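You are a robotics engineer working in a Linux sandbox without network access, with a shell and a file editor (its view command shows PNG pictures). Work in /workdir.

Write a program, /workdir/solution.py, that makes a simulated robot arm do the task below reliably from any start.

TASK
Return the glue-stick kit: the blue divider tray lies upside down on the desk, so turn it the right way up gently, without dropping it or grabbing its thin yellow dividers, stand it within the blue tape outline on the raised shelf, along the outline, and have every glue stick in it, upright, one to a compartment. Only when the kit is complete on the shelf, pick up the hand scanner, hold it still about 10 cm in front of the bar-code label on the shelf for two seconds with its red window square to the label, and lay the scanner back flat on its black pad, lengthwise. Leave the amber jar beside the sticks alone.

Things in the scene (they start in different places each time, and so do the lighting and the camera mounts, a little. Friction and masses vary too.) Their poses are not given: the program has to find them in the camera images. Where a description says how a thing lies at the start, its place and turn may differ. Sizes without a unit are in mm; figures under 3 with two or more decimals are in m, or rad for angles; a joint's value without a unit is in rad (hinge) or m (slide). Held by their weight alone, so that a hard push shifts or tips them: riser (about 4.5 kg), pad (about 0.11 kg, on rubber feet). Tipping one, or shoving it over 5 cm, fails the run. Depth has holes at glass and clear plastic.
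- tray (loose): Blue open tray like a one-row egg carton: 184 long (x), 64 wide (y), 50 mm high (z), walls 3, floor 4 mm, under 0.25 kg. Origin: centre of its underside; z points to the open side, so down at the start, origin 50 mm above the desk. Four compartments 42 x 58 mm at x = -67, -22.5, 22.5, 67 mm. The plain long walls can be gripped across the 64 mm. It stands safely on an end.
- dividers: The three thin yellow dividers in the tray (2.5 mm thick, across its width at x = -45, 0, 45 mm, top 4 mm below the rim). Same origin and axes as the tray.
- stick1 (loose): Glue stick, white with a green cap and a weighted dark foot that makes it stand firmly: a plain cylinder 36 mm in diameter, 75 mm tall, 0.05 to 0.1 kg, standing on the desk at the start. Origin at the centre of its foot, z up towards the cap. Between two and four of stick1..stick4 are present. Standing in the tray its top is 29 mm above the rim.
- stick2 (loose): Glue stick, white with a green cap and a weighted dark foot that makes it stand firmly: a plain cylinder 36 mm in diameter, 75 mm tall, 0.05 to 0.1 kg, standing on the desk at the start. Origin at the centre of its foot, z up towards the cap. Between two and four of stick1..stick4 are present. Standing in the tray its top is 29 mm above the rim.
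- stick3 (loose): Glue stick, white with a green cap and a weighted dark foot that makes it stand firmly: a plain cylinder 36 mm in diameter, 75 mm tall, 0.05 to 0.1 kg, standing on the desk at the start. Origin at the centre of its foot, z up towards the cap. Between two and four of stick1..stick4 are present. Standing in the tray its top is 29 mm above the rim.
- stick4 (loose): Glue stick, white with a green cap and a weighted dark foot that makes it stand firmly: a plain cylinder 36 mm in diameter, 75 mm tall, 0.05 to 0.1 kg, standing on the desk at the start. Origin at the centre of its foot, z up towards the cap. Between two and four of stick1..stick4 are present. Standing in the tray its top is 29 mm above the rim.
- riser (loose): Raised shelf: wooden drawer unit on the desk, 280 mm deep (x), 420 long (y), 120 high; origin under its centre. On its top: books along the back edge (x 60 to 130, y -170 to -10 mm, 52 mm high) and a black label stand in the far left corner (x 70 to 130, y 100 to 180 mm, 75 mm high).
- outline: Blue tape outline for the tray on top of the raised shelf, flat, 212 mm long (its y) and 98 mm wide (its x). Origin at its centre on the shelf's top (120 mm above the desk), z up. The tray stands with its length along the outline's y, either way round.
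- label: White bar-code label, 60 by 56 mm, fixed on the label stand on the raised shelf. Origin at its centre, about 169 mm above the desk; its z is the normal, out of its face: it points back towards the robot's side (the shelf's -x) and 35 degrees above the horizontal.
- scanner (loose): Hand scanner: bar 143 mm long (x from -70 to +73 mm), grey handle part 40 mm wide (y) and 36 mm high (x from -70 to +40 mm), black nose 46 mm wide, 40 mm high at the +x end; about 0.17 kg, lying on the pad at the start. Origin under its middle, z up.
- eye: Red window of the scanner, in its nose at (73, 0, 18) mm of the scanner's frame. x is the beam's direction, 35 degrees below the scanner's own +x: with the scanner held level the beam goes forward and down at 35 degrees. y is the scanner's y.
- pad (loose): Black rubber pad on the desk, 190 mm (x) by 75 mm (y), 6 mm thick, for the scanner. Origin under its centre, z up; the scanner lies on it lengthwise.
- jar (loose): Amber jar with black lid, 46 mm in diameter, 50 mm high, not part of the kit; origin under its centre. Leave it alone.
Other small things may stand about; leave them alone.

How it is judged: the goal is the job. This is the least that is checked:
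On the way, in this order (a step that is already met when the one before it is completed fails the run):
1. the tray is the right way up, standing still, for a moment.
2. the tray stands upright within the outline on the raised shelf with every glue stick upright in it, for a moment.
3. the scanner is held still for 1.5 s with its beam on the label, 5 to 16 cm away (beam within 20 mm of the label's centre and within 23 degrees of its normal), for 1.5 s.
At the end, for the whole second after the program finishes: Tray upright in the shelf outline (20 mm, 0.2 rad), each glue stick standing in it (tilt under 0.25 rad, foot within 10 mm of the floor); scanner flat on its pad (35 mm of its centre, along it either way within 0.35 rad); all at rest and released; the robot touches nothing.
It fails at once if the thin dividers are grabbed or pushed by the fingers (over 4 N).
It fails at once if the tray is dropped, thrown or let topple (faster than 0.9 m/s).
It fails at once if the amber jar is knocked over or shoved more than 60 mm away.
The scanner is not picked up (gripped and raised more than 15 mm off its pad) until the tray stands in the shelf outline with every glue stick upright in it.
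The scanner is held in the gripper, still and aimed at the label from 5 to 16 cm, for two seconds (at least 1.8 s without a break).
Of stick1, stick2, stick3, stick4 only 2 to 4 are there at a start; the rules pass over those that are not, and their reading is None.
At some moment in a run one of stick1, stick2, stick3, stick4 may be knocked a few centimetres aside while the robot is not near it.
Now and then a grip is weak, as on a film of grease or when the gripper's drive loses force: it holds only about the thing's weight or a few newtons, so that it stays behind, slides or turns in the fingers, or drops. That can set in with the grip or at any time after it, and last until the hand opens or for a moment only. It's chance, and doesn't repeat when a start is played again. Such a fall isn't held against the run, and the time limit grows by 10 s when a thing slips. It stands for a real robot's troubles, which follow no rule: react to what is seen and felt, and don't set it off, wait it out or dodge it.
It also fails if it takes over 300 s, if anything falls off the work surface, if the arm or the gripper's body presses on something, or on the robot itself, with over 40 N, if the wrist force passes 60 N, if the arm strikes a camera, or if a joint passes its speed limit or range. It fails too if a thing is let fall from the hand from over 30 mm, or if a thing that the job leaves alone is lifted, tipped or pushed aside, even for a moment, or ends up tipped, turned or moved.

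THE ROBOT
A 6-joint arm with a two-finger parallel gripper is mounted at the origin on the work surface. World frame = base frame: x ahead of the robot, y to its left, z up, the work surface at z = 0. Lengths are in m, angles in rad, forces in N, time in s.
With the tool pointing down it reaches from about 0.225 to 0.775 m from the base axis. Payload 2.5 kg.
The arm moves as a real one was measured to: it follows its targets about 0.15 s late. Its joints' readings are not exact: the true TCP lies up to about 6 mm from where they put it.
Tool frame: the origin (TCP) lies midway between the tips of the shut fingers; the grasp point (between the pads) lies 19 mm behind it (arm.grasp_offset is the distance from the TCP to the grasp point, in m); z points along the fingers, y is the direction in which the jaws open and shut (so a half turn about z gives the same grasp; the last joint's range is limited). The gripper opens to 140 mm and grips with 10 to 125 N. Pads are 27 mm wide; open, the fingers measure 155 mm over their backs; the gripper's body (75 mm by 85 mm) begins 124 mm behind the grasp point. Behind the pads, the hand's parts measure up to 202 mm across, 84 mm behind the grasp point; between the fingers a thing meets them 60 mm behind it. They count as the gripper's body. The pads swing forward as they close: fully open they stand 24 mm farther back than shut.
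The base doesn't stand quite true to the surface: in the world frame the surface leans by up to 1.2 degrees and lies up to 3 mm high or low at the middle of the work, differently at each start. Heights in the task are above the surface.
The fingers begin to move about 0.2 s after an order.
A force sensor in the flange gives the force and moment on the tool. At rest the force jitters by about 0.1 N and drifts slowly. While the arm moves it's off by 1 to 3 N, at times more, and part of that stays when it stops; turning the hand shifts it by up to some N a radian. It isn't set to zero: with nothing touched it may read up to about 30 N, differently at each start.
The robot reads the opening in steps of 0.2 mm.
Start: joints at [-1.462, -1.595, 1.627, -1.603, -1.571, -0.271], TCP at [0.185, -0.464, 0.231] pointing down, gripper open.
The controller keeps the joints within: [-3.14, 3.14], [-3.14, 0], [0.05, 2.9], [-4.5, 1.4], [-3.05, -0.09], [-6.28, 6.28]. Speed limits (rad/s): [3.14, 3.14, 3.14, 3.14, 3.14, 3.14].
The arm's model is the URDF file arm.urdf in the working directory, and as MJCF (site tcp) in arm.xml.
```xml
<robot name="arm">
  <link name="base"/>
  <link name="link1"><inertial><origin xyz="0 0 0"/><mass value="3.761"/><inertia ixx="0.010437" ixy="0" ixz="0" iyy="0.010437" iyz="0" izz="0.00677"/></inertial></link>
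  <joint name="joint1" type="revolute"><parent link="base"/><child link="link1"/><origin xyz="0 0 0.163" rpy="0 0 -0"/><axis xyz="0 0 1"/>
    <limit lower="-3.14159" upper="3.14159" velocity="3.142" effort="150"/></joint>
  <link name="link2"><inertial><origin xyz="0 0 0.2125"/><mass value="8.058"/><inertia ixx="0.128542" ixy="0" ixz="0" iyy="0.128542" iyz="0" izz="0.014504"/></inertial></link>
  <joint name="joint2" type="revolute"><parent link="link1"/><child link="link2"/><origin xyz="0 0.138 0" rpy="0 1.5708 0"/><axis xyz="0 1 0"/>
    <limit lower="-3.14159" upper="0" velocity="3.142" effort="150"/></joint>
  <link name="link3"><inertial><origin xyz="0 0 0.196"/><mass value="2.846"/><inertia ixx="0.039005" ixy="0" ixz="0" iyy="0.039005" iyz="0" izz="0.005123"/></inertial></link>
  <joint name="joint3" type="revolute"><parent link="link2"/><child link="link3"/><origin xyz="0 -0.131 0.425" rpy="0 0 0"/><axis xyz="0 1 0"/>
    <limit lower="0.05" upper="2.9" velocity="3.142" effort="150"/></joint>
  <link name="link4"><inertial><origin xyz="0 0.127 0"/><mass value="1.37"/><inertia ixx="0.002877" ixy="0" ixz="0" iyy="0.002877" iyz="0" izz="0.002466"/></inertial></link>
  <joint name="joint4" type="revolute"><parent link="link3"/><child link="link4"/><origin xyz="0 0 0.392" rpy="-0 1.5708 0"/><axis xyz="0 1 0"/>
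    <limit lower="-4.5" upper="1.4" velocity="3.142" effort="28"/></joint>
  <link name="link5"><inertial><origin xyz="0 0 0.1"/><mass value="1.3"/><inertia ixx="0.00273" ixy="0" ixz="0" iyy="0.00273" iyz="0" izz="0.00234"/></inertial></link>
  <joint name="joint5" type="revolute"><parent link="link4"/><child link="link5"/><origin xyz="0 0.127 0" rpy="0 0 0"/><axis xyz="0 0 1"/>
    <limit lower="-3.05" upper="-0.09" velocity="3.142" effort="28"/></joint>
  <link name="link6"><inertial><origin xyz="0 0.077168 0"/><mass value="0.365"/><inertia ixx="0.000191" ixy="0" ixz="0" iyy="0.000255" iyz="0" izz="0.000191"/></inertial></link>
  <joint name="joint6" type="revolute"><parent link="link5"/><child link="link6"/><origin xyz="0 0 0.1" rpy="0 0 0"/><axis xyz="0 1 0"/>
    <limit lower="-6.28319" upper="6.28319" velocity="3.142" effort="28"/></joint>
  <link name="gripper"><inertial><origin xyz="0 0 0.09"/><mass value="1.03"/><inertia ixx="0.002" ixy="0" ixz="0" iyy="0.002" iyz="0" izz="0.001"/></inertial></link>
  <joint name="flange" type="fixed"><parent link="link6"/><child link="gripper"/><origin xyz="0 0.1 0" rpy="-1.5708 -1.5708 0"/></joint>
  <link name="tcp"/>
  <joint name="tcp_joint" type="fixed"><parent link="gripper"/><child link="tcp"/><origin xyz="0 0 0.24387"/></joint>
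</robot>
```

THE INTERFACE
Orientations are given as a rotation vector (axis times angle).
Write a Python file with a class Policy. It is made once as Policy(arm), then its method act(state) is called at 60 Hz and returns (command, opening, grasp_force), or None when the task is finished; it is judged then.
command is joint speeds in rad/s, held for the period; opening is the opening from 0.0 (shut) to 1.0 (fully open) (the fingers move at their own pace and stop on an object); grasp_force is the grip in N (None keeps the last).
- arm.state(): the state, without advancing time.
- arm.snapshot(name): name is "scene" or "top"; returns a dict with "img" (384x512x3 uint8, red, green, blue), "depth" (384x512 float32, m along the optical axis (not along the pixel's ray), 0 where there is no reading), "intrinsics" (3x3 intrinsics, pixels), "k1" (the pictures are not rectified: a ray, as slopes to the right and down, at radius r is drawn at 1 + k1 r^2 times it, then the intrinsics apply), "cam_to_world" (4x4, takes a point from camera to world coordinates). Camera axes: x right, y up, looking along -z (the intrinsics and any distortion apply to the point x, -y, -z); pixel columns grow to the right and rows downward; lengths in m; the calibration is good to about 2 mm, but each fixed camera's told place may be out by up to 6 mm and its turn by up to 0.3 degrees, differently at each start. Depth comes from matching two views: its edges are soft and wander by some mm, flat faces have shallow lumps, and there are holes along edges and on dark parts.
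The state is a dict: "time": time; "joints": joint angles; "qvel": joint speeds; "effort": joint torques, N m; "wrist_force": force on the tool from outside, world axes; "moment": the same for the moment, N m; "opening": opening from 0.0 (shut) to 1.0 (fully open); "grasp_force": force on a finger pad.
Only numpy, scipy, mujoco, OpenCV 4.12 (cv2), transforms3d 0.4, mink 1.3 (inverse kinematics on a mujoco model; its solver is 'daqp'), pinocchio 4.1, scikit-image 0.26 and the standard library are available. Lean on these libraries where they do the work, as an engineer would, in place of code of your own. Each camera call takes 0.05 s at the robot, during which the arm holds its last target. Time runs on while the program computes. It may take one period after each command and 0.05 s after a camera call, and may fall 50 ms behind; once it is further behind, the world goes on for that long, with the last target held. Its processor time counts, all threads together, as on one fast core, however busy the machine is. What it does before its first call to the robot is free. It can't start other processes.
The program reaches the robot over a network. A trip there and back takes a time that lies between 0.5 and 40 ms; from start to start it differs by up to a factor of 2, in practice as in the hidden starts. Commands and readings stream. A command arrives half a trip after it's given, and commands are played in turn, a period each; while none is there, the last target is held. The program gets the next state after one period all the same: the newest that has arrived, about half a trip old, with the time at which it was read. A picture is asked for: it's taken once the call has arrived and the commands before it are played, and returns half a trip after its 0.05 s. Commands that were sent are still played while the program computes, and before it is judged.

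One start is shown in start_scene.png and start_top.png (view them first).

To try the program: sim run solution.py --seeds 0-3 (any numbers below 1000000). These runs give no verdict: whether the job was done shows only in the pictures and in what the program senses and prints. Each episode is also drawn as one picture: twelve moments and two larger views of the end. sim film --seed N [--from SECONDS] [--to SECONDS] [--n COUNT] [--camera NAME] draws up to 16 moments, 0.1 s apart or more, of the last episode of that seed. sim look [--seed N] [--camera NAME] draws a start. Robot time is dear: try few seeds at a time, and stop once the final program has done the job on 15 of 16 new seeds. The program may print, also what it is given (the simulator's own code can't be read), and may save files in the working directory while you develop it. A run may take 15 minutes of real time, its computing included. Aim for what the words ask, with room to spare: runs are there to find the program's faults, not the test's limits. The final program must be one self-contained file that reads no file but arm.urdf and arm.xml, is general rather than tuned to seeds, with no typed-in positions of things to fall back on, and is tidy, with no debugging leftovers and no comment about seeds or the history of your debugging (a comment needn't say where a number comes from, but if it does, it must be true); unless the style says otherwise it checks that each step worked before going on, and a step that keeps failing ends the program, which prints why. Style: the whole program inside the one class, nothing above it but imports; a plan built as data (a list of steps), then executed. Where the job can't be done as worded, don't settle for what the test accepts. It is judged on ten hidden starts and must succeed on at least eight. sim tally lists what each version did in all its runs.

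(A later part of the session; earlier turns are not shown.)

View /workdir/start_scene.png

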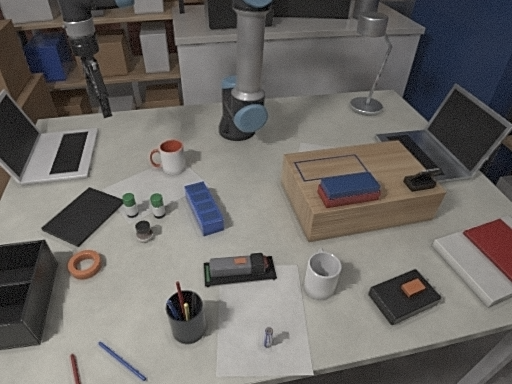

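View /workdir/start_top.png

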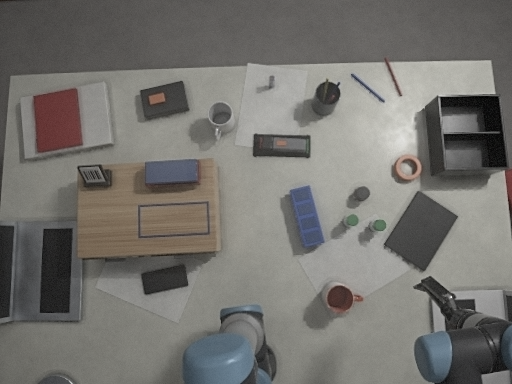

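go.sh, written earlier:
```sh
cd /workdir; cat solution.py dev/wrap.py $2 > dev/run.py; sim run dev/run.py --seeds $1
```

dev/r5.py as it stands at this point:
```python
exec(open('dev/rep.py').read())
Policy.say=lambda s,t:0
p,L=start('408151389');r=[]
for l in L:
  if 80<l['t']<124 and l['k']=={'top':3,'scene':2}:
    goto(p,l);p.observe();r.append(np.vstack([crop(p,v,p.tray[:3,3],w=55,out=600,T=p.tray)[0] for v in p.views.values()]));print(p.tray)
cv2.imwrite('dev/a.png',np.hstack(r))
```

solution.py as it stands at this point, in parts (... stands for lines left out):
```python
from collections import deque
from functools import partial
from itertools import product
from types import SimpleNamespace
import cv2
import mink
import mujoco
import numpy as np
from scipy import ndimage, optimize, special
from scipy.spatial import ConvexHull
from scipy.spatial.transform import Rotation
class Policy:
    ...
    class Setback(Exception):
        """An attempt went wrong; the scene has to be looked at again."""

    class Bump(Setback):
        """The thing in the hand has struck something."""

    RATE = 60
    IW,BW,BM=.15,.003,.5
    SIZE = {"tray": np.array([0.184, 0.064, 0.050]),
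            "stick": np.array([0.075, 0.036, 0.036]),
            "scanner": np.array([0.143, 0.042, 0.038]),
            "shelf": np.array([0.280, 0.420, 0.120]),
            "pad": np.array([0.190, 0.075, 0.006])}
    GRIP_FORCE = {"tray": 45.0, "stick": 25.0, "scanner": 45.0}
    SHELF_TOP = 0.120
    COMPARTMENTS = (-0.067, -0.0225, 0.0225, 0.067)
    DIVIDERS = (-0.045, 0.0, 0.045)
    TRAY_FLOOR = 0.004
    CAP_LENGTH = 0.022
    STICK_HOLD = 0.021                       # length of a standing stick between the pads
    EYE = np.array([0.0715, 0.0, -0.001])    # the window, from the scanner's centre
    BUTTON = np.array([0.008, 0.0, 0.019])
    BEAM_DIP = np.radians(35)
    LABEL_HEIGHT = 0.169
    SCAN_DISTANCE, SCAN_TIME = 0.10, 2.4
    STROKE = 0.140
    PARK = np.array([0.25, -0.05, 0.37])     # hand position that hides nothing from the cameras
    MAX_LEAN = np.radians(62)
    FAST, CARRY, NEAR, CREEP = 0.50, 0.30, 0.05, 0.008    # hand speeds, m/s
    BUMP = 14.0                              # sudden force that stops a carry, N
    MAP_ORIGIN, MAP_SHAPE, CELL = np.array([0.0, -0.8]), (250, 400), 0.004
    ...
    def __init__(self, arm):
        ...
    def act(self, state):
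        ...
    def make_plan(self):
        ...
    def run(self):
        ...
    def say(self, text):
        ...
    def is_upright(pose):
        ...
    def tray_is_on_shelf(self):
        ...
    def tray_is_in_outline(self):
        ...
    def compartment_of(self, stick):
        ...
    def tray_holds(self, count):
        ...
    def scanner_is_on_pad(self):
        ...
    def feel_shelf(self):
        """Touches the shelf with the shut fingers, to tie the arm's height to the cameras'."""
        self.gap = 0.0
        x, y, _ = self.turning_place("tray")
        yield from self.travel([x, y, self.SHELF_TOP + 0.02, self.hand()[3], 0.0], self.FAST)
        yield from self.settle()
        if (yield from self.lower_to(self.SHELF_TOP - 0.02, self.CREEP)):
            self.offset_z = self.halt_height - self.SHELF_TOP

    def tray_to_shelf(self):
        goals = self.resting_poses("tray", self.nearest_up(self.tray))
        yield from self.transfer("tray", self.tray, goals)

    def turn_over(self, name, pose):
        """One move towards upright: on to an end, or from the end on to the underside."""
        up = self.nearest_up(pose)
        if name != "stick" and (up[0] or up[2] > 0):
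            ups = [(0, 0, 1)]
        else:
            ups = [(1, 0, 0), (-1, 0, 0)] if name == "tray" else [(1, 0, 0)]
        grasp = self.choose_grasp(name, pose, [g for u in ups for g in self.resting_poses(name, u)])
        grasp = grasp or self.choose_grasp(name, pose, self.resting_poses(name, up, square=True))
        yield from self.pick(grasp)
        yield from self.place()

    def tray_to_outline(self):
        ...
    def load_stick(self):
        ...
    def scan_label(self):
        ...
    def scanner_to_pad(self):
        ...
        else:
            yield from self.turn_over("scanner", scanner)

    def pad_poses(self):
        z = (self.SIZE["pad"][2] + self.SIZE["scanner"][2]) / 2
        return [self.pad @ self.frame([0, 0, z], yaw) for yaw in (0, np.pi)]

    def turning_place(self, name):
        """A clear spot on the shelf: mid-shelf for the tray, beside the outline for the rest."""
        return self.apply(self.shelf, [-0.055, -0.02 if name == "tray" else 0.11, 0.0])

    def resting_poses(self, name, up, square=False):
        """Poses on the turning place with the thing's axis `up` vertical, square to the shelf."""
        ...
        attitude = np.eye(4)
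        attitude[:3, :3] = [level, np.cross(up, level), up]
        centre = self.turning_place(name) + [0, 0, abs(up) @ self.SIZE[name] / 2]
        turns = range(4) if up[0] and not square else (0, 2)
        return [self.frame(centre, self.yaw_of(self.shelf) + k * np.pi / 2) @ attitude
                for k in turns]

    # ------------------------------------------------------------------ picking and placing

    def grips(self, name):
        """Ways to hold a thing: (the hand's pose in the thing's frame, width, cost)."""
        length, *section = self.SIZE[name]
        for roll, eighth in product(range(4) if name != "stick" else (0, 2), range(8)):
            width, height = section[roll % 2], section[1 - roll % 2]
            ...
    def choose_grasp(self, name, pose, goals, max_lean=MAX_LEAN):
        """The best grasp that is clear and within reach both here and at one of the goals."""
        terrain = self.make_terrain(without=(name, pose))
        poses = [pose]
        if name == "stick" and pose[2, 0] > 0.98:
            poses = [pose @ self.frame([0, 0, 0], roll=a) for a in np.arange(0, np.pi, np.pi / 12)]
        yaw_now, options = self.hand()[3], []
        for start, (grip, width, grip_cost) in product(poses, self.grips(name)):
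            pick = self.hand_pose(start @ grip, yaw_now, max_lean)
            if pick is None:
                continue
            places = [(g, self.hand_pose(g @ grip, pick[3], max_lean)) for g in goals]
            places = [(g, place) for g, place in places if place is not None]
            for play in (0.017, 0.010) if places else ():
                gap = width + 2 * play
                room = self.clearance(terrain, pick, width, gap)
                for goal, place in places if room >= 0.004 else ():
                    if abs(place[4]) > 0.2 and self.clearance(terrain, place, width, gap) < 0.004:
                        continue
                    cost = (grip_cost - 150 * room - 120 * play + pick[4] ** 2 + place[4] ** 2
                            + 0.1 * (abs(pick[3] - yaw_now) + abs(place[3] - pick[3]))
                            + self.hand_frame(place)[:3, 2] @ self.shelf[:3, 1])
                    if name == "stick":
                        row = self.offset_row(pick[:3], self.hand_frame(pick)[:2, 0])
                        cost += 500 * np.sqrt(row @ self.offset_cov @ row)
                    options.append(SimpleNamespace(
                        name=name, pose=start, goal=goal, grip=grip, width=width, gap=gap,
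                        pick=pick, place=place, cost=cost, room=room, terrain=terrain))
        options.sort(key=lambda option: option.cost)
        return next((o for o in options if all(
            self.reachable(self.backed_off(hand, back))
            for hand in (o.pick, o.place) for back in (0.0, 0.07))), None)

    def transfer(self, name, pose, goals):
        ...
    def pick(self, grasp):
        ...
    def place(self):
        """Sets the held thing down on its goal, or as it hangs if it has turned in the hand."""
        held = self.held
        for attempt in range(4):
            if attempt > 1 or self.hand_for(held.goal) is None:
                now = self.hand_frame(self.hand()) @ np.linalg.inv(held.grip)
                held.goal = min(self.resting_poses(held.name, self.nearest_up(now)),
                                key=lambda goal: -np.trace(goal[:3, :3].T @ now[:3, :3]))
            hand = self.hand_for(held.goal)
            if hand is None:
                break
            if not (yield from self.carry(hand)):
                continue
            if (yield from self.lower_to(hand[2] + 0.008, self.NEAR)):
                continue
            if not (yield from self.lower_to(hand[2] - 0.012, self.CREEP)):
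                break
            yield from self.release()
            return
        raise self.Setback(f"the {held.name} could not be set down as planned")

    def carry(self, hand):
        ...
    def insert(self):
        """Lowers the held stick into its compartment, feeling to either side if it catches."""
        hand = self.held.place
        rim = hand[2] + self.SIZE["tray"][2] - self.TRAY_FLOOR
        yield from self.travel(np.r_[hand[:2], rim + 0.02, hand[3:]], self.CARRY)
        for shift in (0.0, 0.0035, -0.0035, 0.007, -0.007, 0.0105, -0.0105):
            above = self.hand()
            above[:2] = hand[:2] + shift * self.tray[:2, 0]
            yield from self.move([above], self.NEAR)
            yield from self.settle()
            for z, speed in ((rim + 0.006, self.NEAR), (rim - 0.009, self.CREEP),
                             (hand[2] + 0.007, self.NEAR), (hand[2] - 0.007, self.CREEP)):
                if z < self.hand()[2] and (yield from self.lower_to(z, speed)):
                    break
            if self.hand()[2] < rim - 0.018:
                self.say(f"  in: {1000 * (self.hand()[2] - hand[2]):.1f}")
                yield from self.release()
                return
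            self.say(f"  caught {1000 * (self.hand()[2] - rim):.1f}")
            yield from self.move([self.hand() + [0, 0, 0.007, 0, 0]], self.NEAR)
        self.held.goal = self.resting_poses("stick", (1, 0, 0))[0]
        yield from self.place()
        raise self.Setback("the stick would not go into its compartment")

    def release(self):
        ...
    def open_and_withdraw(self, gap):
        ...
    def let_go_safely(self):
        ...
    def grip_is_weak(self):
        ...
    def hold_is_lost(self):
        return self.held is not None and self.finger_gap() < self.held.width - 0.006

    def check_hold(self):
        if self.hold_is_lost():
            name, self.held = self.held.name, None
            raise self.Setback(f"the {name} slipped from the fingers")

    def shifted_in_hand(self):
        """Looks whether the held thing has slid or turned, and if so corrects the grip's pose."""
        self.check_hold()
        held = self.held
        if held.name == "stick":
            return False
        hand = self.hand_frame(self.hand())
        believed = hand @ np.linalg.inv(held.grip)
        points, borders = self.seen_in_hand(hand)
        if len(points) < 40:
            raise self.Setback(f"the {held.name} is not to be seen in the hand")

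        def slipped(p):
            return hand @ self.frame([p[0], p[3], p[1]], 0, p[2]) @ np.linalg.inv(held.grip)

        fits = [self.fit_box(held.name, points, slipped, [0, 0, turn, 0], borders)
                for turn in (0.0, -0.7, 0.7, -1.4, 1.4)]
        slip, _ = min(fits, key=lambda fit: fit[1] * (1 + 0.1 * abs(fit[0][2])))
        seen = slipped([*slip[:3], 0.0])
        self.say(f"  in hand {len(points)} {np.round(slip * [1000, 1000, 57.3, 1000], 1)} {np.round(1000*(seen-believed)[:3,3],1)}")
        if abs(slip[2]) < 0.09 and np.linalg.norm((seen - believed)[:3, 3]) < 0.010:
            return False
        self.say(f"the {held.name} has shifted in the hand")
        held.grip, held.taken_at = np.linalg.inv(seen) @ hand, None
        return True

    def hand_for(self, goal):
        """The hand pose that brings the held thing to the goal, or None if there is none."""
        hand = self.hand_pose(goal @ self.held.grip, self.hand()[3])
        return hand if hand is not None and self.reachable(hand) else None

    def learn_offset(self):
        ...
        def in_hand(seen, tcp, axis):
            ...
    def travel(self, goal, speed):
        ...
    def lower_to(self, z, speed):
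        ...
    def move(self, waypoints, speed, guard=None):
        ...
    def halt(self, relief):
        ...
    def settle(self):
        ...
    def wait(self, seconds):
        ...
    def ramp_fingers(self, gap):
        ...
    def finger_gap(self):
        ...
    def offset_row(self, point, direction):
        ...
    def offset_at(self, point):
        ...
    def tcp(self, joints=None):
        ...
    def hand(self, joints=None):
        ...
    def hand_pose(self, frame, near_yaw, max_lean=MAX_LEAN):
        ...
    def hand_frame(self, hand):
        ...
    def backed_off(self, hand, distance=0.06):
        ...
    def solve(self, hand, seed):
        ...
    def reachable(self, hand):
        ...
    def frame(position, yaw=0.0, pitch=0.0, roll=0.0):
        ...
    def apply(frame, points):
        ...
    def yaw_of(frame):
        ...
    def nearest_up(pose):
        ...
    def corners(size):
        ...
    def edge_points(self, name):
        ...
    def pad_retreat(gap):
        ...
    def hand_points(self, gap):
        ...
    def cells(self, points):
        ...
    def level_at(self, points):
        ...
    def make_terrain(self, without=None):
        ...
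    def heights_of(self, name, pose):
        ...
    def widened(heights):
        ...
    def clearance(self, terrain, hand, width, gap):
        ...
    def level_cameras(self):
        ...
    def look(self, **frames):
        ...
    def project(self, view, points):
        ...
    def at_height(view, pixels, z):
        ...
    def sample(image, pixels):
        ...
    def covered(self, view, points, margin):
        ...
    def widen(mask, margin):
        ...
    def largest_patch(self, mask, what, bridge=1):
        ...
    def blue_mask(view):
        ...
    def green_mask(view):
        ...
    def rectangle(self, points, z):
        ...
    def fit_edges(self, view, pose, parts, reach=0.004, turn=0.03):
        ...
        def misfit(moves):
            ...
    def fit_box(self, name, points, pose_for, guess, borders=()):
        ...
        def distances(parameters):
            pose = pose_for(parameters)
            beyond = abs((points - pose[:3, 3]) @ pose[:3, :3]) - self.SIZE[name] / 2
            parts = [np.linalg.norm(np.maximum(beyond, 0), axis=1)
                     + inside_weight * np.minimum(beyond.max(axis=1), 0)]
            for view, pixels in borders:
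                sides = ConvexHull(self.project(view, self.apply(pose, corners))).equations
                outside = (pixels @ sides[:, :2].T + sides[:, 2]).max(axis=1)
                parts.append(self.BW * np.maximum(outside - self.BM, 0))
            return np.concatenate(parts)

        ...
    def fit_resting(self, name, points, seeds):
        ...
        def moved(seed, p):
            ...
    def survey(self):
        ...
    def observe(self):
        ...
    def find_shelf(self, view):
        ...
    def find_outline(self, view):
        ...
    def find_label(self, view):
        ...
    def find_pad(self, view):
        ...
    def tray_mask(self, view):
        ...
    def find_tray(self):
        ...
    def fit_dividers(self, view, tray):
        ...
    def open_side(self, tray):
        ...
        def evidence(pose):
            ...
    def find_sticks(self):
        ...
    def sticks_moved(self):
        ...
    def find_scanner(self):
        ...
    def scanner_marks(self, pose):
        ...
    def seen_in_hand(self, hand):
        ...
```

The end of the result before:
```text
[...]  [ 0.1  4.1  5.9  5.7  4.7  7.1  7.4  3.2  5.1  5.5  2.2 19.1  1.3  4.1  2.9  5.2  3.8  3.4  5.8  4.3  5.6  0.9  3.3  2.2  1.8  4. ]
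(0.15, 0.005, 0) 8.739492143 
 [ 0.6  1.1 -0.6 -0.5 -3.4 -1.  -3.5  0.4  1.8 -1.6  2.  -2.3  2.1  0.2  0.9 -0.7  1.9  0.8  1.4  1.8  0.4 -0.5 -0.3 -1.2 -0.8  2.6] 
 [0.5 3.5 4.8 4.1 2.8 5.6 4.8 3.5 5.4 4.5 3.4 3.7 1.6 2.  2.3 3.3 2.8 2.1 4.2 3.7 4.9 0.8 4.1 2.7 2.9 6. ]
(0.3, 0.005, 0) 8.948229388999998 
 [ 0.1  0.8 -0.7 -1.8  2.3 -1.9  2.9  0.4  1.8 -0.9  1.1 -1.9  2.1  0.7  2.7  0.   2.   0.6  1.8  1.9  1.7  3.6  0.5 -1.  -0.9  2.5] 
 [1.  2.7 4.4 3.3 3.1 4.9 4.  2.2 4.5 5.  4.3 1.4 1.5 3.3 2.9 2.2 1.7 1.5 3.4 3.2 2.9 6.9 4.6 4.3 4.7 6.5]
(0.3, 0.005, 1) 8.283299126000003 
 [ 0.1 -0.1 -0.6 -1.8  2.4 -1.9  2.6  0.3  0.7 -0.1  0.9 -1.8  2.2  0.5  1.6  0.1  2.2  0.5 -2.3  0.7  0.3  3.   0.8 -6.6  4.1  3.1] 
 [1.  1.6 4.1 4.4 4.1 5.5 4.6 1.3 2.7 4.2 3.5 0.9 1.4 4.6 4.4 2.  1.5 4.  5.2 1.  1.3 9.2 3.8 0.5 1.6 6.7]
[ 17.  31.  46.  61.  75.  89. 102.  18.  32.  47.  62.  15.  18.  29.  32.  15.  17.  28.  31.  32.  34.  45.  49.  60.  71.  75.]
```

```bash
cd /workdir; python3 - <<'E'
exec(open('dev/ed.py').read())
rep("    IW,BW,BM=.15,.003,.5\n","")
rep("self.IW","0.15");rep("self.BW * np.maximum(outside - self.BM, 0)","0.005 * np.maximum(outside, 0)")
between("    def shifted_in_hand","    def hand_for",'''    def shifted_in_hand(self):
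        """Looks whether the held thing has slid or turned, and if so corrects the grip's pose."""
        self.check_hold()
        held = self.held
        if held.name == "stick":
            return False
        hand = self.hand_frame(self.hand())

        def slipped(p):
            return hand @ self.frame([p[0], p[3], p[1]], 0, p[2]) @ np.linalg.inv(held.grip)

        for _ in range(2):
            points, borders = self.seen_in_hand(hand)
            if len(points) < 40:
                raise self.Setback(f"the {held.name} is not to be seen in the hand")
            fits = [self.fit_box(held.name, points, slipped, [0, 0, turn, 0], borders)
                    for turn in (0.0, -0.7, 0.7, -1.4, 1.4)]
            slip, _ = min(fits, key=lambda fit: fit[1] * (1 + 0.3 * abs(fit[0][2])))
            seen = slipped([*slip[:3], 0.0])
            self.say(f"  in hand {len(points)} {np.round(slip * [1000, 1000, 57.3, 1000], 1)} {np.round(1000*(seen-slipped([0]*4))[:3,3],1)}")
            if abs(slip[2]) < 0.11 and np.linalg.norm((seen - slipped([0] * 4))[:3, 3]) < 0.011:
                return False
        self.say(f"the {held.name} has shifted in the hand")
        held.grip, held.taken_at = np.linalg.inv(seen) @ hand, None
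        return True

''')
between("    def turning_place","    # ------------------------------------------------------------------ picking",'''    def turning_place(self, name, terrain):
        """The first spot on the shelf with room for the thing to lie along the shelf."""
        rows = (-0.02, -0.08, 0.04) if name == "tray" else (0.11, 0.15, 0.07)
        spots = [self.shelf @ self.frame([x, y, 0], np.pi / 2)
                 for x in (-0.055, -0.005, -0.095) for y in rows]
        footprint = self.edge_points(name)
        free = (spot for spot in spots
                if terrain[4][self.cells(self.apply(spot, footprint))].max() < self.SHELF_TOP + 0.02)
        return next(free, spots[0])[:3, 3]

    def resting_poses(self, name, up, terrain, square=False):
        """Poses on the turning place with the thing's axis `up` vertical, square to the shelf."""
        up = np.array(up, float)
        level = np.array([0.0, 1.0, 0.0]) if up[0] else np.cross([1.0, 0.0, 0.0], up)
        attitude = np.eye(4)
        attitude[:3, :3] = [level, np.cross(up, level), up]
        centre = self.turning_place(name, terrain) + [0, 0, abs(up) @ self.SIZE[name] / 2]
        turns = range(4) if up[0] and not square else (0, 2)
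        return [self.frame(centre, self.yaw_of(self.shelf) + k * np.pi / 2) @ attitude
                for k in turns]

''')
rep('self.turning_place("tray")','self.turning_place("tray", self.terrain)')
rep('''        goals = self.resting_poses("tray", self.nearest_up(self.tray))
''','''        terrain = self.make_terrain(without=("tray", self.tray))
        goals = self.resting_poses("tray", self.nearest_up(self.tray), terrain, square=True)
''')
rep('''        grasp = self.choose_grasp(name, pose, [g for u in ups for g in self.resting_poses(name, u)])
        grasp = grasp or self.choose_grasp(name, pose, self.resting_poses(name, up, square=True))
        yield from self.pick(grasp)
''','''        terrain = self.make_terrain(without=(name, pose))
        turned = [goal for u in ups for goal in self.resting_poses(name, u, terrain)]
        just_moved = self.resting_poses(name, up, terrain, square=True)
        yield from self.pick(self.choose_grasp(name, pose, turned)
                             or self.choose_grasp(name, pose, just_moved))
''')
between("        for attempt in range(4):\n            if attempt > 1","            hand = self.hand_for(held.goal)",'''        for attempt in range(4):
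            now = self.hand_frame(self.hand()) @ np.linalg.inv(held.grip)
            tipped = now[2, :3] @ held.goal[2, :3] < 0.7
            if (attempt > 1 and tipped) or self.hand_for(held.goal) is None:
                held.goal = max(self.resting_poses(held.name, self.nearest_up(now), self.terrain),
                                key=lambda goal: np.trace(goal[:3, :3].T @ now[:3, :3]))
''')
rep("""self.held.goal = self.resting_poses("stick", (1, 0, 0))[0]""","self.held.goal = self.held.pose")
rep("lower_to(hand[2] + 0.008, self.NEAR)","lower_to(hand[2] + 0.009, self.NEAR)")
rep("np.r_[hand[:2], rim + 0.02, hand[3:]]","np.r_[hand[:2], rim + 0.022, hand[3:]]")
save()
E
cat > dev/r7.py <<'E'
exec(open('dev/rep.py').read())
Policy.say=lambda s,t:0
rng=np.random.default_rng(0);rows=[]
for id in sys.argv[1:]:
    p,L=start(id);g=None
    for l in L[2:]:
      if l['t']>125:break
      goto(p,l)
      if l['k']=={'top':3,'scene':2}: p.observe();g=None;last=p.tray
      elif p.held:
        if g is None: g=p.held.grip
        p.terrain=p.make_terrain(('tray',last));d=[rng.uniform(-.02,.02),0,rng.uniform(-.02,.02)];a=rng.choice([.25,-.25,.9,-.9,1.4,-1.4])
        p.held.grip=g@p.frame(d,0,a);p.arm.buf*=2;r=p.shifted_in_hand();e=np.linalg.inv(p.held.grip)@g
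        rows.append([r,a,57.3*np.arctan2(e[0,2],e[0,0]),1e3*np.linalg.norm((np.linalg.inv(p.held.grip)-np.linalg.inv(g))[:3,3])])
print(np.array(rows).T.round(1))
E
python3 dev/r7.py 72150851 408301871 408151389
time sh dev/go.sh 2-3 > dev/log; grep -v -e ' rest ' -e ' open ' dev/log
```

```text
[[ 1.   1.   1.   1.   1.   1.   1.   1.   1.   1.   1.   1.   1.   1.   1.   1.   1.   1.   1.   1.   1.   1. ]
 [-0.2  0.2 -1.4  1.4  0.9 -1.4  0.2 -0.9  0.2  1.4  1.4 -1.4 -1.4  0.2  1.4 -1.4  1.4 -0.9  1.4 -0.9  1.4 -1.4]
 [ 0.7  1.1 -0.6 -0.5 -3.5 -1.  -3.7 -2.3  2.1  0.2  2.7 -0.7  1.9  0.8  1.4  1.8  0.4 -0.5 -0.3 -1.2 -0.8  2.6]
 [ 0.5  3.4  4.9  4.1  2.9  5.6  4.9  3.7  1.5  2.   2.6  3.3  2.8  2.   4.2  3.7  4.9  0.8  4.1  2.7  3.   6. ]]
seed 2: ran (147.19 s, 2.32 s of it while the program computed)
  peaks (forces smoothed over 0.04 s; joint_speed as a share of its limit): {'wrist_N': 7.73, 'joint_speed': 0.6}
  printed:
    id 871918171
    [  0.0 s]   tray [ 0.506 -0.086  0.025] up [ 0.  0. -1.] vs exp [0. 0. 0.] | sticks [(0.409, -0.33, 0.038), (0.559, -0.414, 0.038), (0.626, -0.276, 0.038)]
    [  0.0 s]   scanner 0.99 [ 0.46  0.    0.08  0.02  0.13 -0.23 -0.17 -0.25]
    [  0.0 s] feel the shelf's height
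    [ 10.0 s]   tray [ 0.506 -0.086  0.025] up [ 0.  0. -1.] vs exp [0. 0. 0.] | sticks [(0.409, -0.33, 0.038), (0.559, -0.415, 0.038), (0.626, -0.276, 0.038)]
    [ 10.0 s] carry the tray to the shelf
    [ 10.0 s]   grasp tray room 24 gap 98 pick [ 0.506 -0.086  0.004 -0.289  0.   ] place [ 0.493  0.276  0.124 -1.584  0.   ]
    [ 16.0 s]   in hand 677 [ 3.7 -2.2 -1.8 -4.3] [ 4.1 -1.2  2.2]
    [ 16.0 s]   lifted w 63.1 F 46
    [ 18.4 s]   in hand 742 [ 0.8 -1.5  0.   3.5] [-0.  -0.8  1.5]
    [ 20.8 s]   release dz 1.0 F 46
    [ 23.8 s]   learn -2.7 +- 6.4
    [ 23.8 s]   learn 1.8 +- 5.5
    [ 23.8 s]   tray [0.49  0.275 0.145] up [ 0.  0. -1.] vs exp [-2.7 -0.4 -1. ] | sticks [(0.408, -0.33, 0.038), (0.559, -0.414, 0.038), (0.626, -0.275, 0.038)]
    [ 23.8 s] turn the tray upright
    [ 23.8 s]   grasp tray room 24 gap 98 pick [ 0.49   0.238  0.135 -1.592  0.785] place [ 0.493  0.266  0.249 -1.584 -0.785]
    [ 29.1 s]   !! grip force low 20.4 gap 63.7
    [ 29.8 s]   in hand 1542 [ 1.2 -0.5  0.1 -2.1] [-0.  -1.2 -0.5]
    [ 29.8 s]   lifted w 63.1 F 52
    [ 32.8 s]   in hand 973 [ 3.  -0.4  1.   0. ] [-0.  -2.5  2.2]
    [ 35.5 s]   release dz -1.5 F 53
    [ 39.8 s]   tray [0.491 0.27  0.212] up [1. 0. 0.] vs exp [-2.1 -5.4  1.5] | sticks [(0.409, -0.33, 0.038), (0.559, -0.414, 0.038), (0.626, -0.275, 0.038)]
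    [ 39.8 s] turn the tray upright
    [ 39.8 s]   grasp tray room 24 gap 98 pick [ 0.491  0.28   0.249 -1.613  0.785] place [ 0.493  0.313  0.135 -1.584 -0.785]
    [ 45.8 s]   in hand 637 [ 0.5  0.1 -1.1 -1.3] [ 0.   0.5 -0.6]
    [ 45.8 s]   lifted w 63.3 F 45
    [ 49.3 s]   in hand 1641 [ 3.3 -0.8 -0.  -0.2] [-0.  -1.8  2.9]
    [ 51.9 s]   release dz 1.4 F 45
    [ 55.9 s]   dividers 2.8
    [ 55.9 s]   tray [0.492 0.278 0.145] up [0. 0. 1.] vs exp [-1.1  1.8 -1.4] | sticks [(0.408, -0.33, 0.038), (0.559, -0.414, 0.038), (0.626, -0.276, 0.038)]
    [ 55.9 s] stand the tray in the outline
    [ 55.9 s]   grasp tray room 24 gap 98 pick [ 0.492  0.278  0.124 -1.573  0.   ] place [0.505 0.213 0.124 1.573 0.   ]
    [ 61.7 s]   in hand 577 [ 0.  -2.2 -6.1  0.5] [-0.  -2.2  2.1]
    [ 61.7 s]   lifted w 62.9 F 46
    [ 65.6 s]   in hand 702 [5.6 2.5 1.6 0.6] [-0.   5.  -2.5]
    [ 67.8 s]   release dz 2.0 F 46
    [ 70.7 s]   dividers -1.6
    [ 70.7 s]   learn -1.8 +- 1.4
    [ 70.7 s]   learn -8.4 +- 5.9
    [ 70.7 s]   tray [0.507 0.218 0.145] up [0. 0. 1.] vs exp [ 1.8  5.5 -2. ] | sticks [(0.381, -0.297, 0.038), (0.559, -0.414, 0.038), (0.626, -0.276, 0.038)]
    [ 70.7 s] put stick 1 in the tray
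    [ 70.7 s]   grasp stick room 24 gap 70 pick [ 0.626 -0.276  0.053  2.618 -0.   ] place [ 0.507  0.151  0.177  1.571 -0.   ]
    [ 76.6 s]   lifted w 34.5 F 25
    [ 84.2 s]   in: -1.3
    [ 84.2 s]   release dz -1.3 F 25
    [ 87.0 s]   moved [-0.3  0.   0. ] 0.000
    [ 87.0 s]   learn 1.6 +- 1.2
    [ 87.0 s]   learn -0.5 +- 1.8
    [ 87.0 s]   tray [0.507 0.218 0.145] up [0. 0. 1.] vs exp [ 1.8  5.5 -2. ] | sticks [(0.381, -0.296, 0.038), (-66.9, 1.5, 0), (0.559, -0.415, 0.038)]
    [ 87.0 s] put stick 2 in the tray
    [ 87.0 s]   grasp stick room 24 gap 70 pick [ 0.559 -0.415  0.053  2.88  -0.   ] place [ 0.507  0.196  0.177  1.571 -0.   ]
    [ 92.9 s]   lifted w 34.5 F 25
    [101.8 s]   in: -1.6
    [101.8 s]   release dz -1.6 F 25
    [104.6 s]   moved [-0.1  0.   0. ] 0.000
    [104.6 s]   learn 1.6 +- 1.1
    [104.6 s]   learn -3.7 +- 1.7
    [104.6 s]   tray [0.507 0.218 0.145] up [0. 0. 1.] vs exp [ 1.8  5.5 -2. ] | sticks [(-67.0, 1.5, 0), (-18.8, 1.6, 1), (0.381, -0.297, 0.038)]
    [104.6 s] put stick 3 in the tray
    [104.6 s]   grasp stick room 24 gap 70 pick [ 0.381 -0.297  0.053  2.88  -0.   ] place [ 0.507  0.241  0.177  1.571 -0.   ]
    [110.2 s]   lifted w 34.5 F 25
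    [118.7 s]   in: -0.0
    [118.7 s]   release dz -0.0 F 25
    [121.6 s]   moved [-0.1  0.   0. ] 0.000
    [121.6 s]   learn 1.1 +- 1.1
    [121.6 s]   learn -2.0 +- 1.6
    [121.6 s]   tray [0.507 0.218 0.145] up [0. 0. 1.] vs exp [ 1.8  5.5 -2. ] | sticks [(-19.6, 1.9, 1), (-67.6, 1.6, 0), (24.6, 1.0, 2)]
    [121.6 s] scan the label
    [121.6 s]   scanner 0.99 [ 0.44 -0.01  0.08  0.02  0.11 -0.24 -0.17 -0.25]
    [121.6 s]   grasp scanner room 24 gap 76 pick [ 0.702 -0.137  0.01   1.682 -0.   ] place [ 0.494  0.436  0.215 -0.013 -0.   ]
    [127.5 s]   in hand 647 [ 5.5 -0.8  2.5 -2.4] [-0.5  4.9  0.8]
    [127.5 s]   lifted w 38.6 F 44
    [130.9 s]   in hand 188 [-1.3  1.2  3.2  2.9] [-2.   0.  -1.2]
    [133.5 s]   in hand 171 [-1.3  1.9  3.9  2. ] [-2.2  0.  -1.9]
    [139.9 s]   in hand 614 [ 6.4 -0.5  1.9 -2.1] [-0.8  5.9  0.5]
    [142.4 s]   release dz -204.5 F 44
    [145.5 s]   moved [-0.1  0.   0. ] 0.000
    [145.5 s]   tray [0.507 0.218 0.145] up [0. 0. 1.] vs exp [ 1.8  5.5 -2. ] | sticks [(-67.1, 1.5, 0), (-19.4, 1.7, 1), (24.6, 1.0, 2)]
    [145.5 s]   scanner 0.99 [ 0.41 -0.01  0.07  0.    0.16 -0.23 -0.17 -0.25]
    [145.5 s] the job is done
seed 3: ran (141.97 s, 1.98 s of it while the program computed)
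  peaks (forces smoothed over 0.04 s; joint_speed as a share of its limit): {'wrist_N': 9.07, 'joint_speed': 0.63}
  printed:
    id 872018014
    [  0.0 s]   tray [ 0.425 -0.074  0.025] up [ 0.  0. -1.] vs exp [0. 0. 0.] | sticks [(0.568, -0.293, 0.038), (0.398, -0.292, 0.038), (0.427, -0.388, 0.038)]
    [  0.0 s]   scanner 0.97 [ 0.5   0.02  0.1   0.04  0.24 -0.2  -0.16 -0.24]
    [  0.0 s] feel the shelf's height
    [  8.9 s]   tray [ 0.425 -0.074  0.025] up [ 0.  0. -1.] vs exp [0. 0. 0.] | sticks [(0.398, -0.292, 0.038), (0.568, -0.293, 0.038), (0.427, -0.388, 0.038)]
    [  8.9 s] carry the tray to the shelf
    [  8.9 s]   grasp tray room 24 gap 98 pick [ 0.454 -0.083  0.004 -0.308  0.   ] place [ 0.477  0.188  0.124 -1.548  0.   ]
    [ 14.7 s]   in hand 504 [ 2.9 -1.8 -0.4  1.4] [ 2.9 -0.9  2. ]
    [ 14.7 s]   lifted w 63.1 F 46
    [ 17.2 s]   in hand 920 [2.6 0.  0.2 2.1] [ 0.1 -2.5 -0.1]
    [ 19.5 s]   release dz 2.3 F 46
    [ 22.3 s]   learn -2.3 +- 6.2
    [ 22.3 s]   learn 2.1 +- 4.8
    [ 22.3 s]   tray [0.475 0.218 0.145] up [ 0.  0. -1.] vs exp [-2.3  0.  -2.3] | sticks [(0.398, -0.292, 0.038), (0.569, -0.293, 0.038), (0.427, -0.388, 0.038)]
    [ 22.3 s] turn the tray upright
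    [ 22.3 s]   grasp tray room 24 gap 98 pick [ 0.475  0.181  0.135 -1.551  0.785] place [ 0.477  0.208  0.249 -1.548 -0.785]
    [ 28.2 s]   in hand 1470 [ 0.6 -2.4  0.2 -1. ] [ 0.  -2.1  1.1]
    [ 28.2 s]   lifted w 63.3 F 45
    [ 31.3 s]   in hand 917 [ 2.7  3.3  1.1 -0.8] [ 0.1 -5.  -0.7]
    [ 33.5 s]   release dz 1.2 F 45
    [ 37.7 s]   tray [0.474 0.212 0.212] up [1. 0. 0.] vs exp [-3.2 -5.8 -1.2] | sticks [(0.398, -0.292, 0.038), (0.546, -0.222, 0.038), (0.427, -0.388, 0.038)]
    [ 37.7 s] turn the tray upright
    [ 37.7 s]   grasp tray room 24 gap 98 pick [ 0.473  0.222  0.249 -1.557  0.785] place [ 0.476  0.255  0.135 -1.548 -0.785]
    [ 43.5 s]   in hand 675 [ 0.1 -0.5  0.4 -0.3] [ 0.  -0.6  0.3]
    [ 43.5 s]   lifted w 63.1 F 45
    [ 47.3 s]   in hand 1636 [ 4.   2.6 -0.1 -1.1] [ 0.1 -4.7  1. ]
    [ 49.4 s]   release dz 2.9 F 46
    [ 53.3 s]   dividers -1.6
    [ 53.3 s]   tray [0.476 0.213 0.145] up [0. 0. 1.] vs exp [-0.3 -4.6 -2.9] | sticks [(0.398, -0.292, 0.038), (0.546, -0.222, 0.038), (0.427, -0.388, 0.038)]
    [ 53.3 s] stand the tray in the outline
    [ 53.3 s]   grasp tray room 24 gap 98 pick [ 0.476  0.213  0.124 -1.537  0.   ] place [0.494 0.153 0.124 1.604 0.   ]
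    [ 59.0 s]   in hand 835 [-0.  -1.5 -0.5  0.2] [ 0.  -0.2  1.5]
    [ 59.0 s]   lifted w 62.9 F 46
    [ 63.0 s]   in hand 1063 [-5.  -1.   0.1  1.8] [ 0.2 -5.   1. ]
    [ 65.2 s]   release dz 1.3 F 45
    [ 68.0 s]   dividers -1.6
    [ 68.0 s]   learn -1.4 +- 1.4
    [ 68.0 s]   learn 1.8 +- 5.5
    [ 68.0 s]   tray [0.495 0.15  0.145] up [0. 0. 1.] vs exp [ 1.5 -3.6 -1.3] | sticks [(0.398, -0.292, 0.038), (0.546, -0.222, 0.038), (0.427, -0.388, 0.038)]
    [ 68.0 s] put stick 1 in the tray
    [ 68.0 s]   grasp stick room 24 gap 70 pick [ 0.546 -0.222  0.053  2.618 -0.   ] place [ 0.498  0.083  0.177  1.61  -0.   ]
    [ 73.8 s]   lifted w 34.4 F 25
    [ 80.7 s]   in: 0.8
    [ 80.7 s]   release dz 0.8 F 25
    [ 83.4 s]   moved [-0.1  0.   0. ] -0.000
    [ 83.4 s]   learn 1.6 +- 1.2
    [ 83.4 s]   learn -1.7 +- 1.6
    [ 83.4 s]   tray [0.495 0.15  0.145] up [0. 0. 1.] vs exp [ 1.5 -3.6 -1.3] | sticks [(0.398, -0.292, 0.038), (-65.8, 1.5, 0), (0.427, -0.388, 0.038)]
    [ 83.4 s] put stick 2 in the tray
    [ 83.4 s]   grasp stick room 24 gap 70 pick [ 0.398 -0.292  0.053  2.88  -0.   ] place [ 0.496  0.127  0.177  1.61  -0.   ]
    [ 89.0 s]   lifted w 34.4 F 25
    [ 96.8 s]   in: 1.8
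    [ 96.8 s]   release dz 1.8 F 25
    [ 99.6 s]   moved [-0.   0.2  0. ] -0.001
    [ 99.6 s]   learn 1.1 +- 1.1
    [ 99.6 s]   learn -2.5 +- 1.6
    [ 99.6 s]   tray [0.495 0.15  0.145] up [0. 0. 1.] vs exp [ 1.5 -3.6 -1.3] | sticks [(-66.7, 1.8, 0), (-20.0, 1.1, 1), (0.427, -0.388, 0.038)]
    [ 99.6 s] put stick 3 in the tray
    [ 99.6 s]   grasp stick room 24 gap 70 pick [ 0.427 -0.388  0.053  2.88  -0.   ] place [ 0.494  0.172  0.177  1.61  -0.   ]
    [105.3 s]   lifted w 34.4 F 25
    [113.7 s]   in: 1.4
    [113.7 s]   release dz 1.4 F 25
    [116.5 s]   moved [0.  0.1 0. ] -0.001
    [116.5 s]   learn 0.3 +- 1.1
    [116.5 s]   learn -1.1 +- 1.4
    [116.5 s]   tray [0.495 0.15  0.145] up [0. 0. 1.] vs exp [ 1.5 -3.6 -1.3] | sticks [(-20.6, 1.7, 1), (23.6, 0.3, 2), (-66.5, 1.7, 0)]
    [116.5 s] scan the label
    [116.5 s]   scanner 0.98 [ 0.48  0.01  0.09  0.03  0.21 -0.21 -0.16 -0.24]
    [116.5 s]   grasp scanner room 24 gap 76 pick [ 0.681 -0.178  0.01   1.653 -0.   ] place [ 0.474  0.378  0.215  0.023 -0.   ]
    [122.3 s]   in hand 698 [-5.2  0.4  4.  -2.2] [ 0.5 -6.  -0.4]
    [122.3 s]   lifted w 38.6 F 44
    [125.7 s]   in hand 203 [-8.5 -6.7 -5.1  1.7] [-7.4 -0.2  6.7]
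    [128.3 s]   in hand 217 [-5.9 -0.6  1.3  1.8] [-6.2 -0.1  0.6]
    [134.7 s]   in hand 604 [-2.1 -1.1  4.1 -2.3] [ 0. -3.  1.]
    [137.2 s]   release dz -204.3 F 44
    [140.3 s]   moved [0.  0.1 0. ] -0.002
    [140.3 s]   tray [0.495 0.15  0.145] up [0. 0. 1.] vs exp [ 1.5 -3.6 -1.3] | sticks [(-20.7, 1.7, 1), (-66.7, 1.5, 0), (23.4, 0.4, 2)]
    [140.3 s]   scanner 0.99 [ 0.55  0.07  0.15  0.09  0.19 -0.22 -0.17 -0.25]
    [140.3 s] the job is done
seed 2 drawn, picture: /workdir/pics/film_20_2.png
seed 3 drawn, picture: /workdir/pics/film_20_3.png
2 run

real	4m7.374s
user	0m0.028s
sys	0m0.020s
```

View /workdir/pics/film_20_2.png

```bash
cd /workdir; cat > dev/r8.py <<'E'
exec(open('dev/rep.py').read())
Policy.say=lambda s,t:0
rows=[]
for id in sys.argv[1:]:
  p,L=start(id);r=[]
  full=[l for l in L if l['k']=={'top':3,'scene':2}]
  for l in full[1:-1]: goto(p,l);p.observe()
  sc=p.find_scanner()
  for v in p.views.values(): r.append(crop(p,v,sc[:3,3],w=35,out=480,T=sc,name='scanner')[0])
  l=[l for l in L if l['held'] and l['held']['name']=='scanner'][1];goto(p,l);V=p.look(**l['k']);T=p.hand_frame(p.hand())@np.linalg.inv(p.held.grip)
  for v in V.values(): r.append(crop(p,v,T[:3,3]+[.05,0,0],w=50,out=480,T=T,name='scanner')[0])
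  rows.append(np.hstack(r))
cv2.imwrite('dev/a.png',np.vstack(rows))
E
python3 dev/r8.py 871918171 872018014; python3 -c "
import numpy as np
np.set_printoptions(precision=1,suppress=True,linewidth=170)
t=np.load('data/t_871918171.npy');m=(t[:,0]>28.6)&(t[:,0]<30.2);print(t[m,9])"
```

View /workdir/dev/a.png

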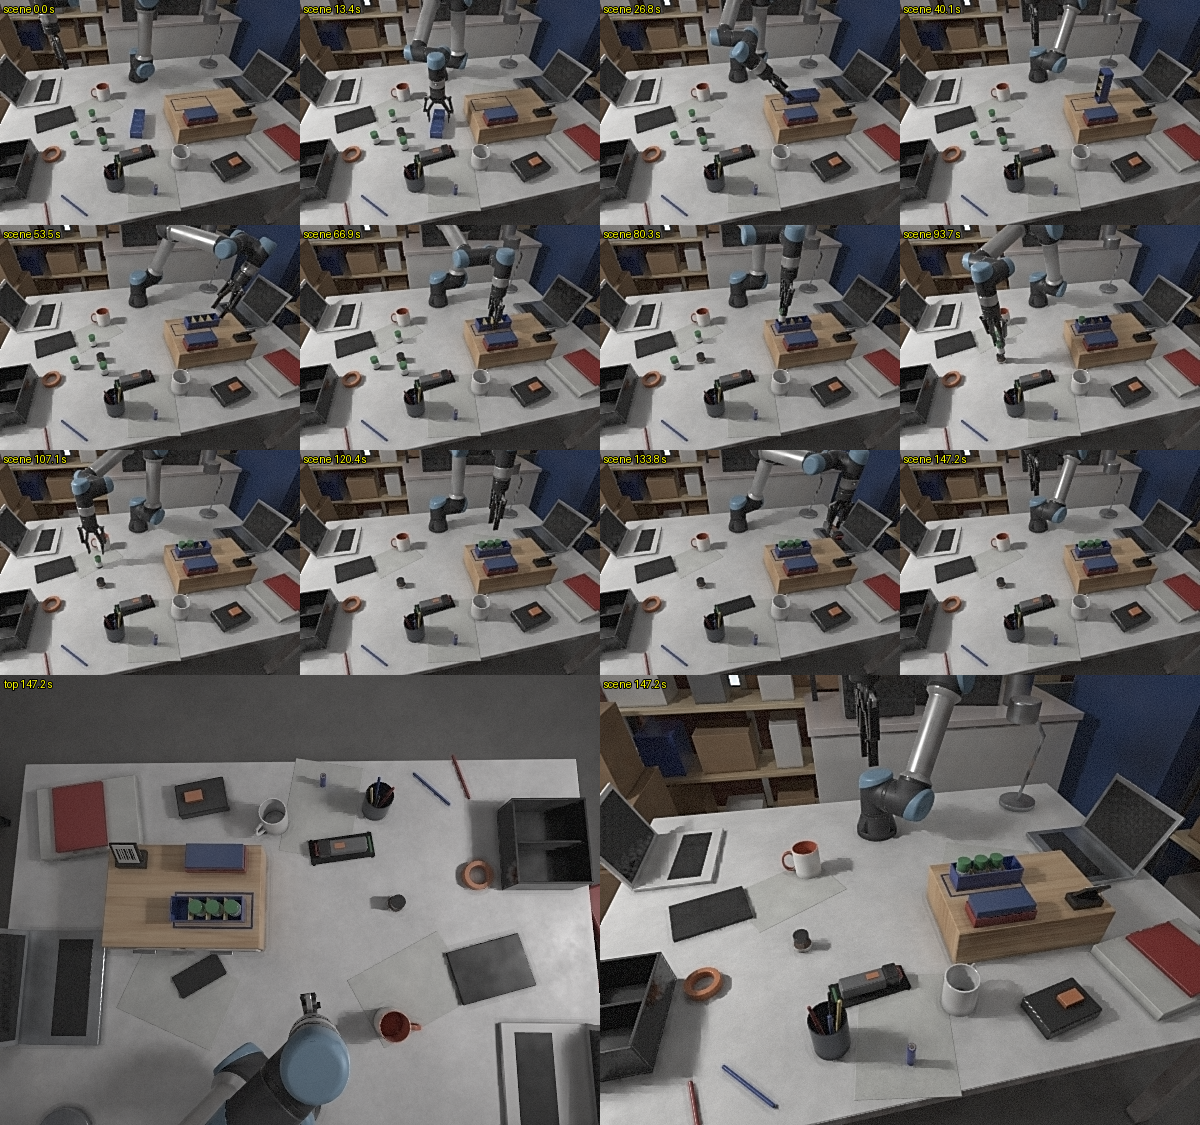

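```text
[45.  45.  45.  45.  45.  45.  45.  45.  45.  45.  45.  45.  45.  45.  45.  45.  45.  45.  45.  45.  45.  45.  45.  45.  45.  45.1 45.6 45.7 45.7 32.5 20.4 15.9 13.9
 13.  12.5 12.2 12.1 11.9 11.7 11.4 52.8 52.3 52.4 52.3 52.3 52.3 52.3 52.3 52.3 52.3 52.3 52.3 52.3 52.3 52.3 52.3 52.3 52.3 52.3 52.3 52.3 52.3 52.3 52.3 52.3 52.3
 52.3 52.3 52.3 52.3 52.3 52.3 52.3 52.3 52.3 52.3 52.3 52.3 52.3 52.3]
```

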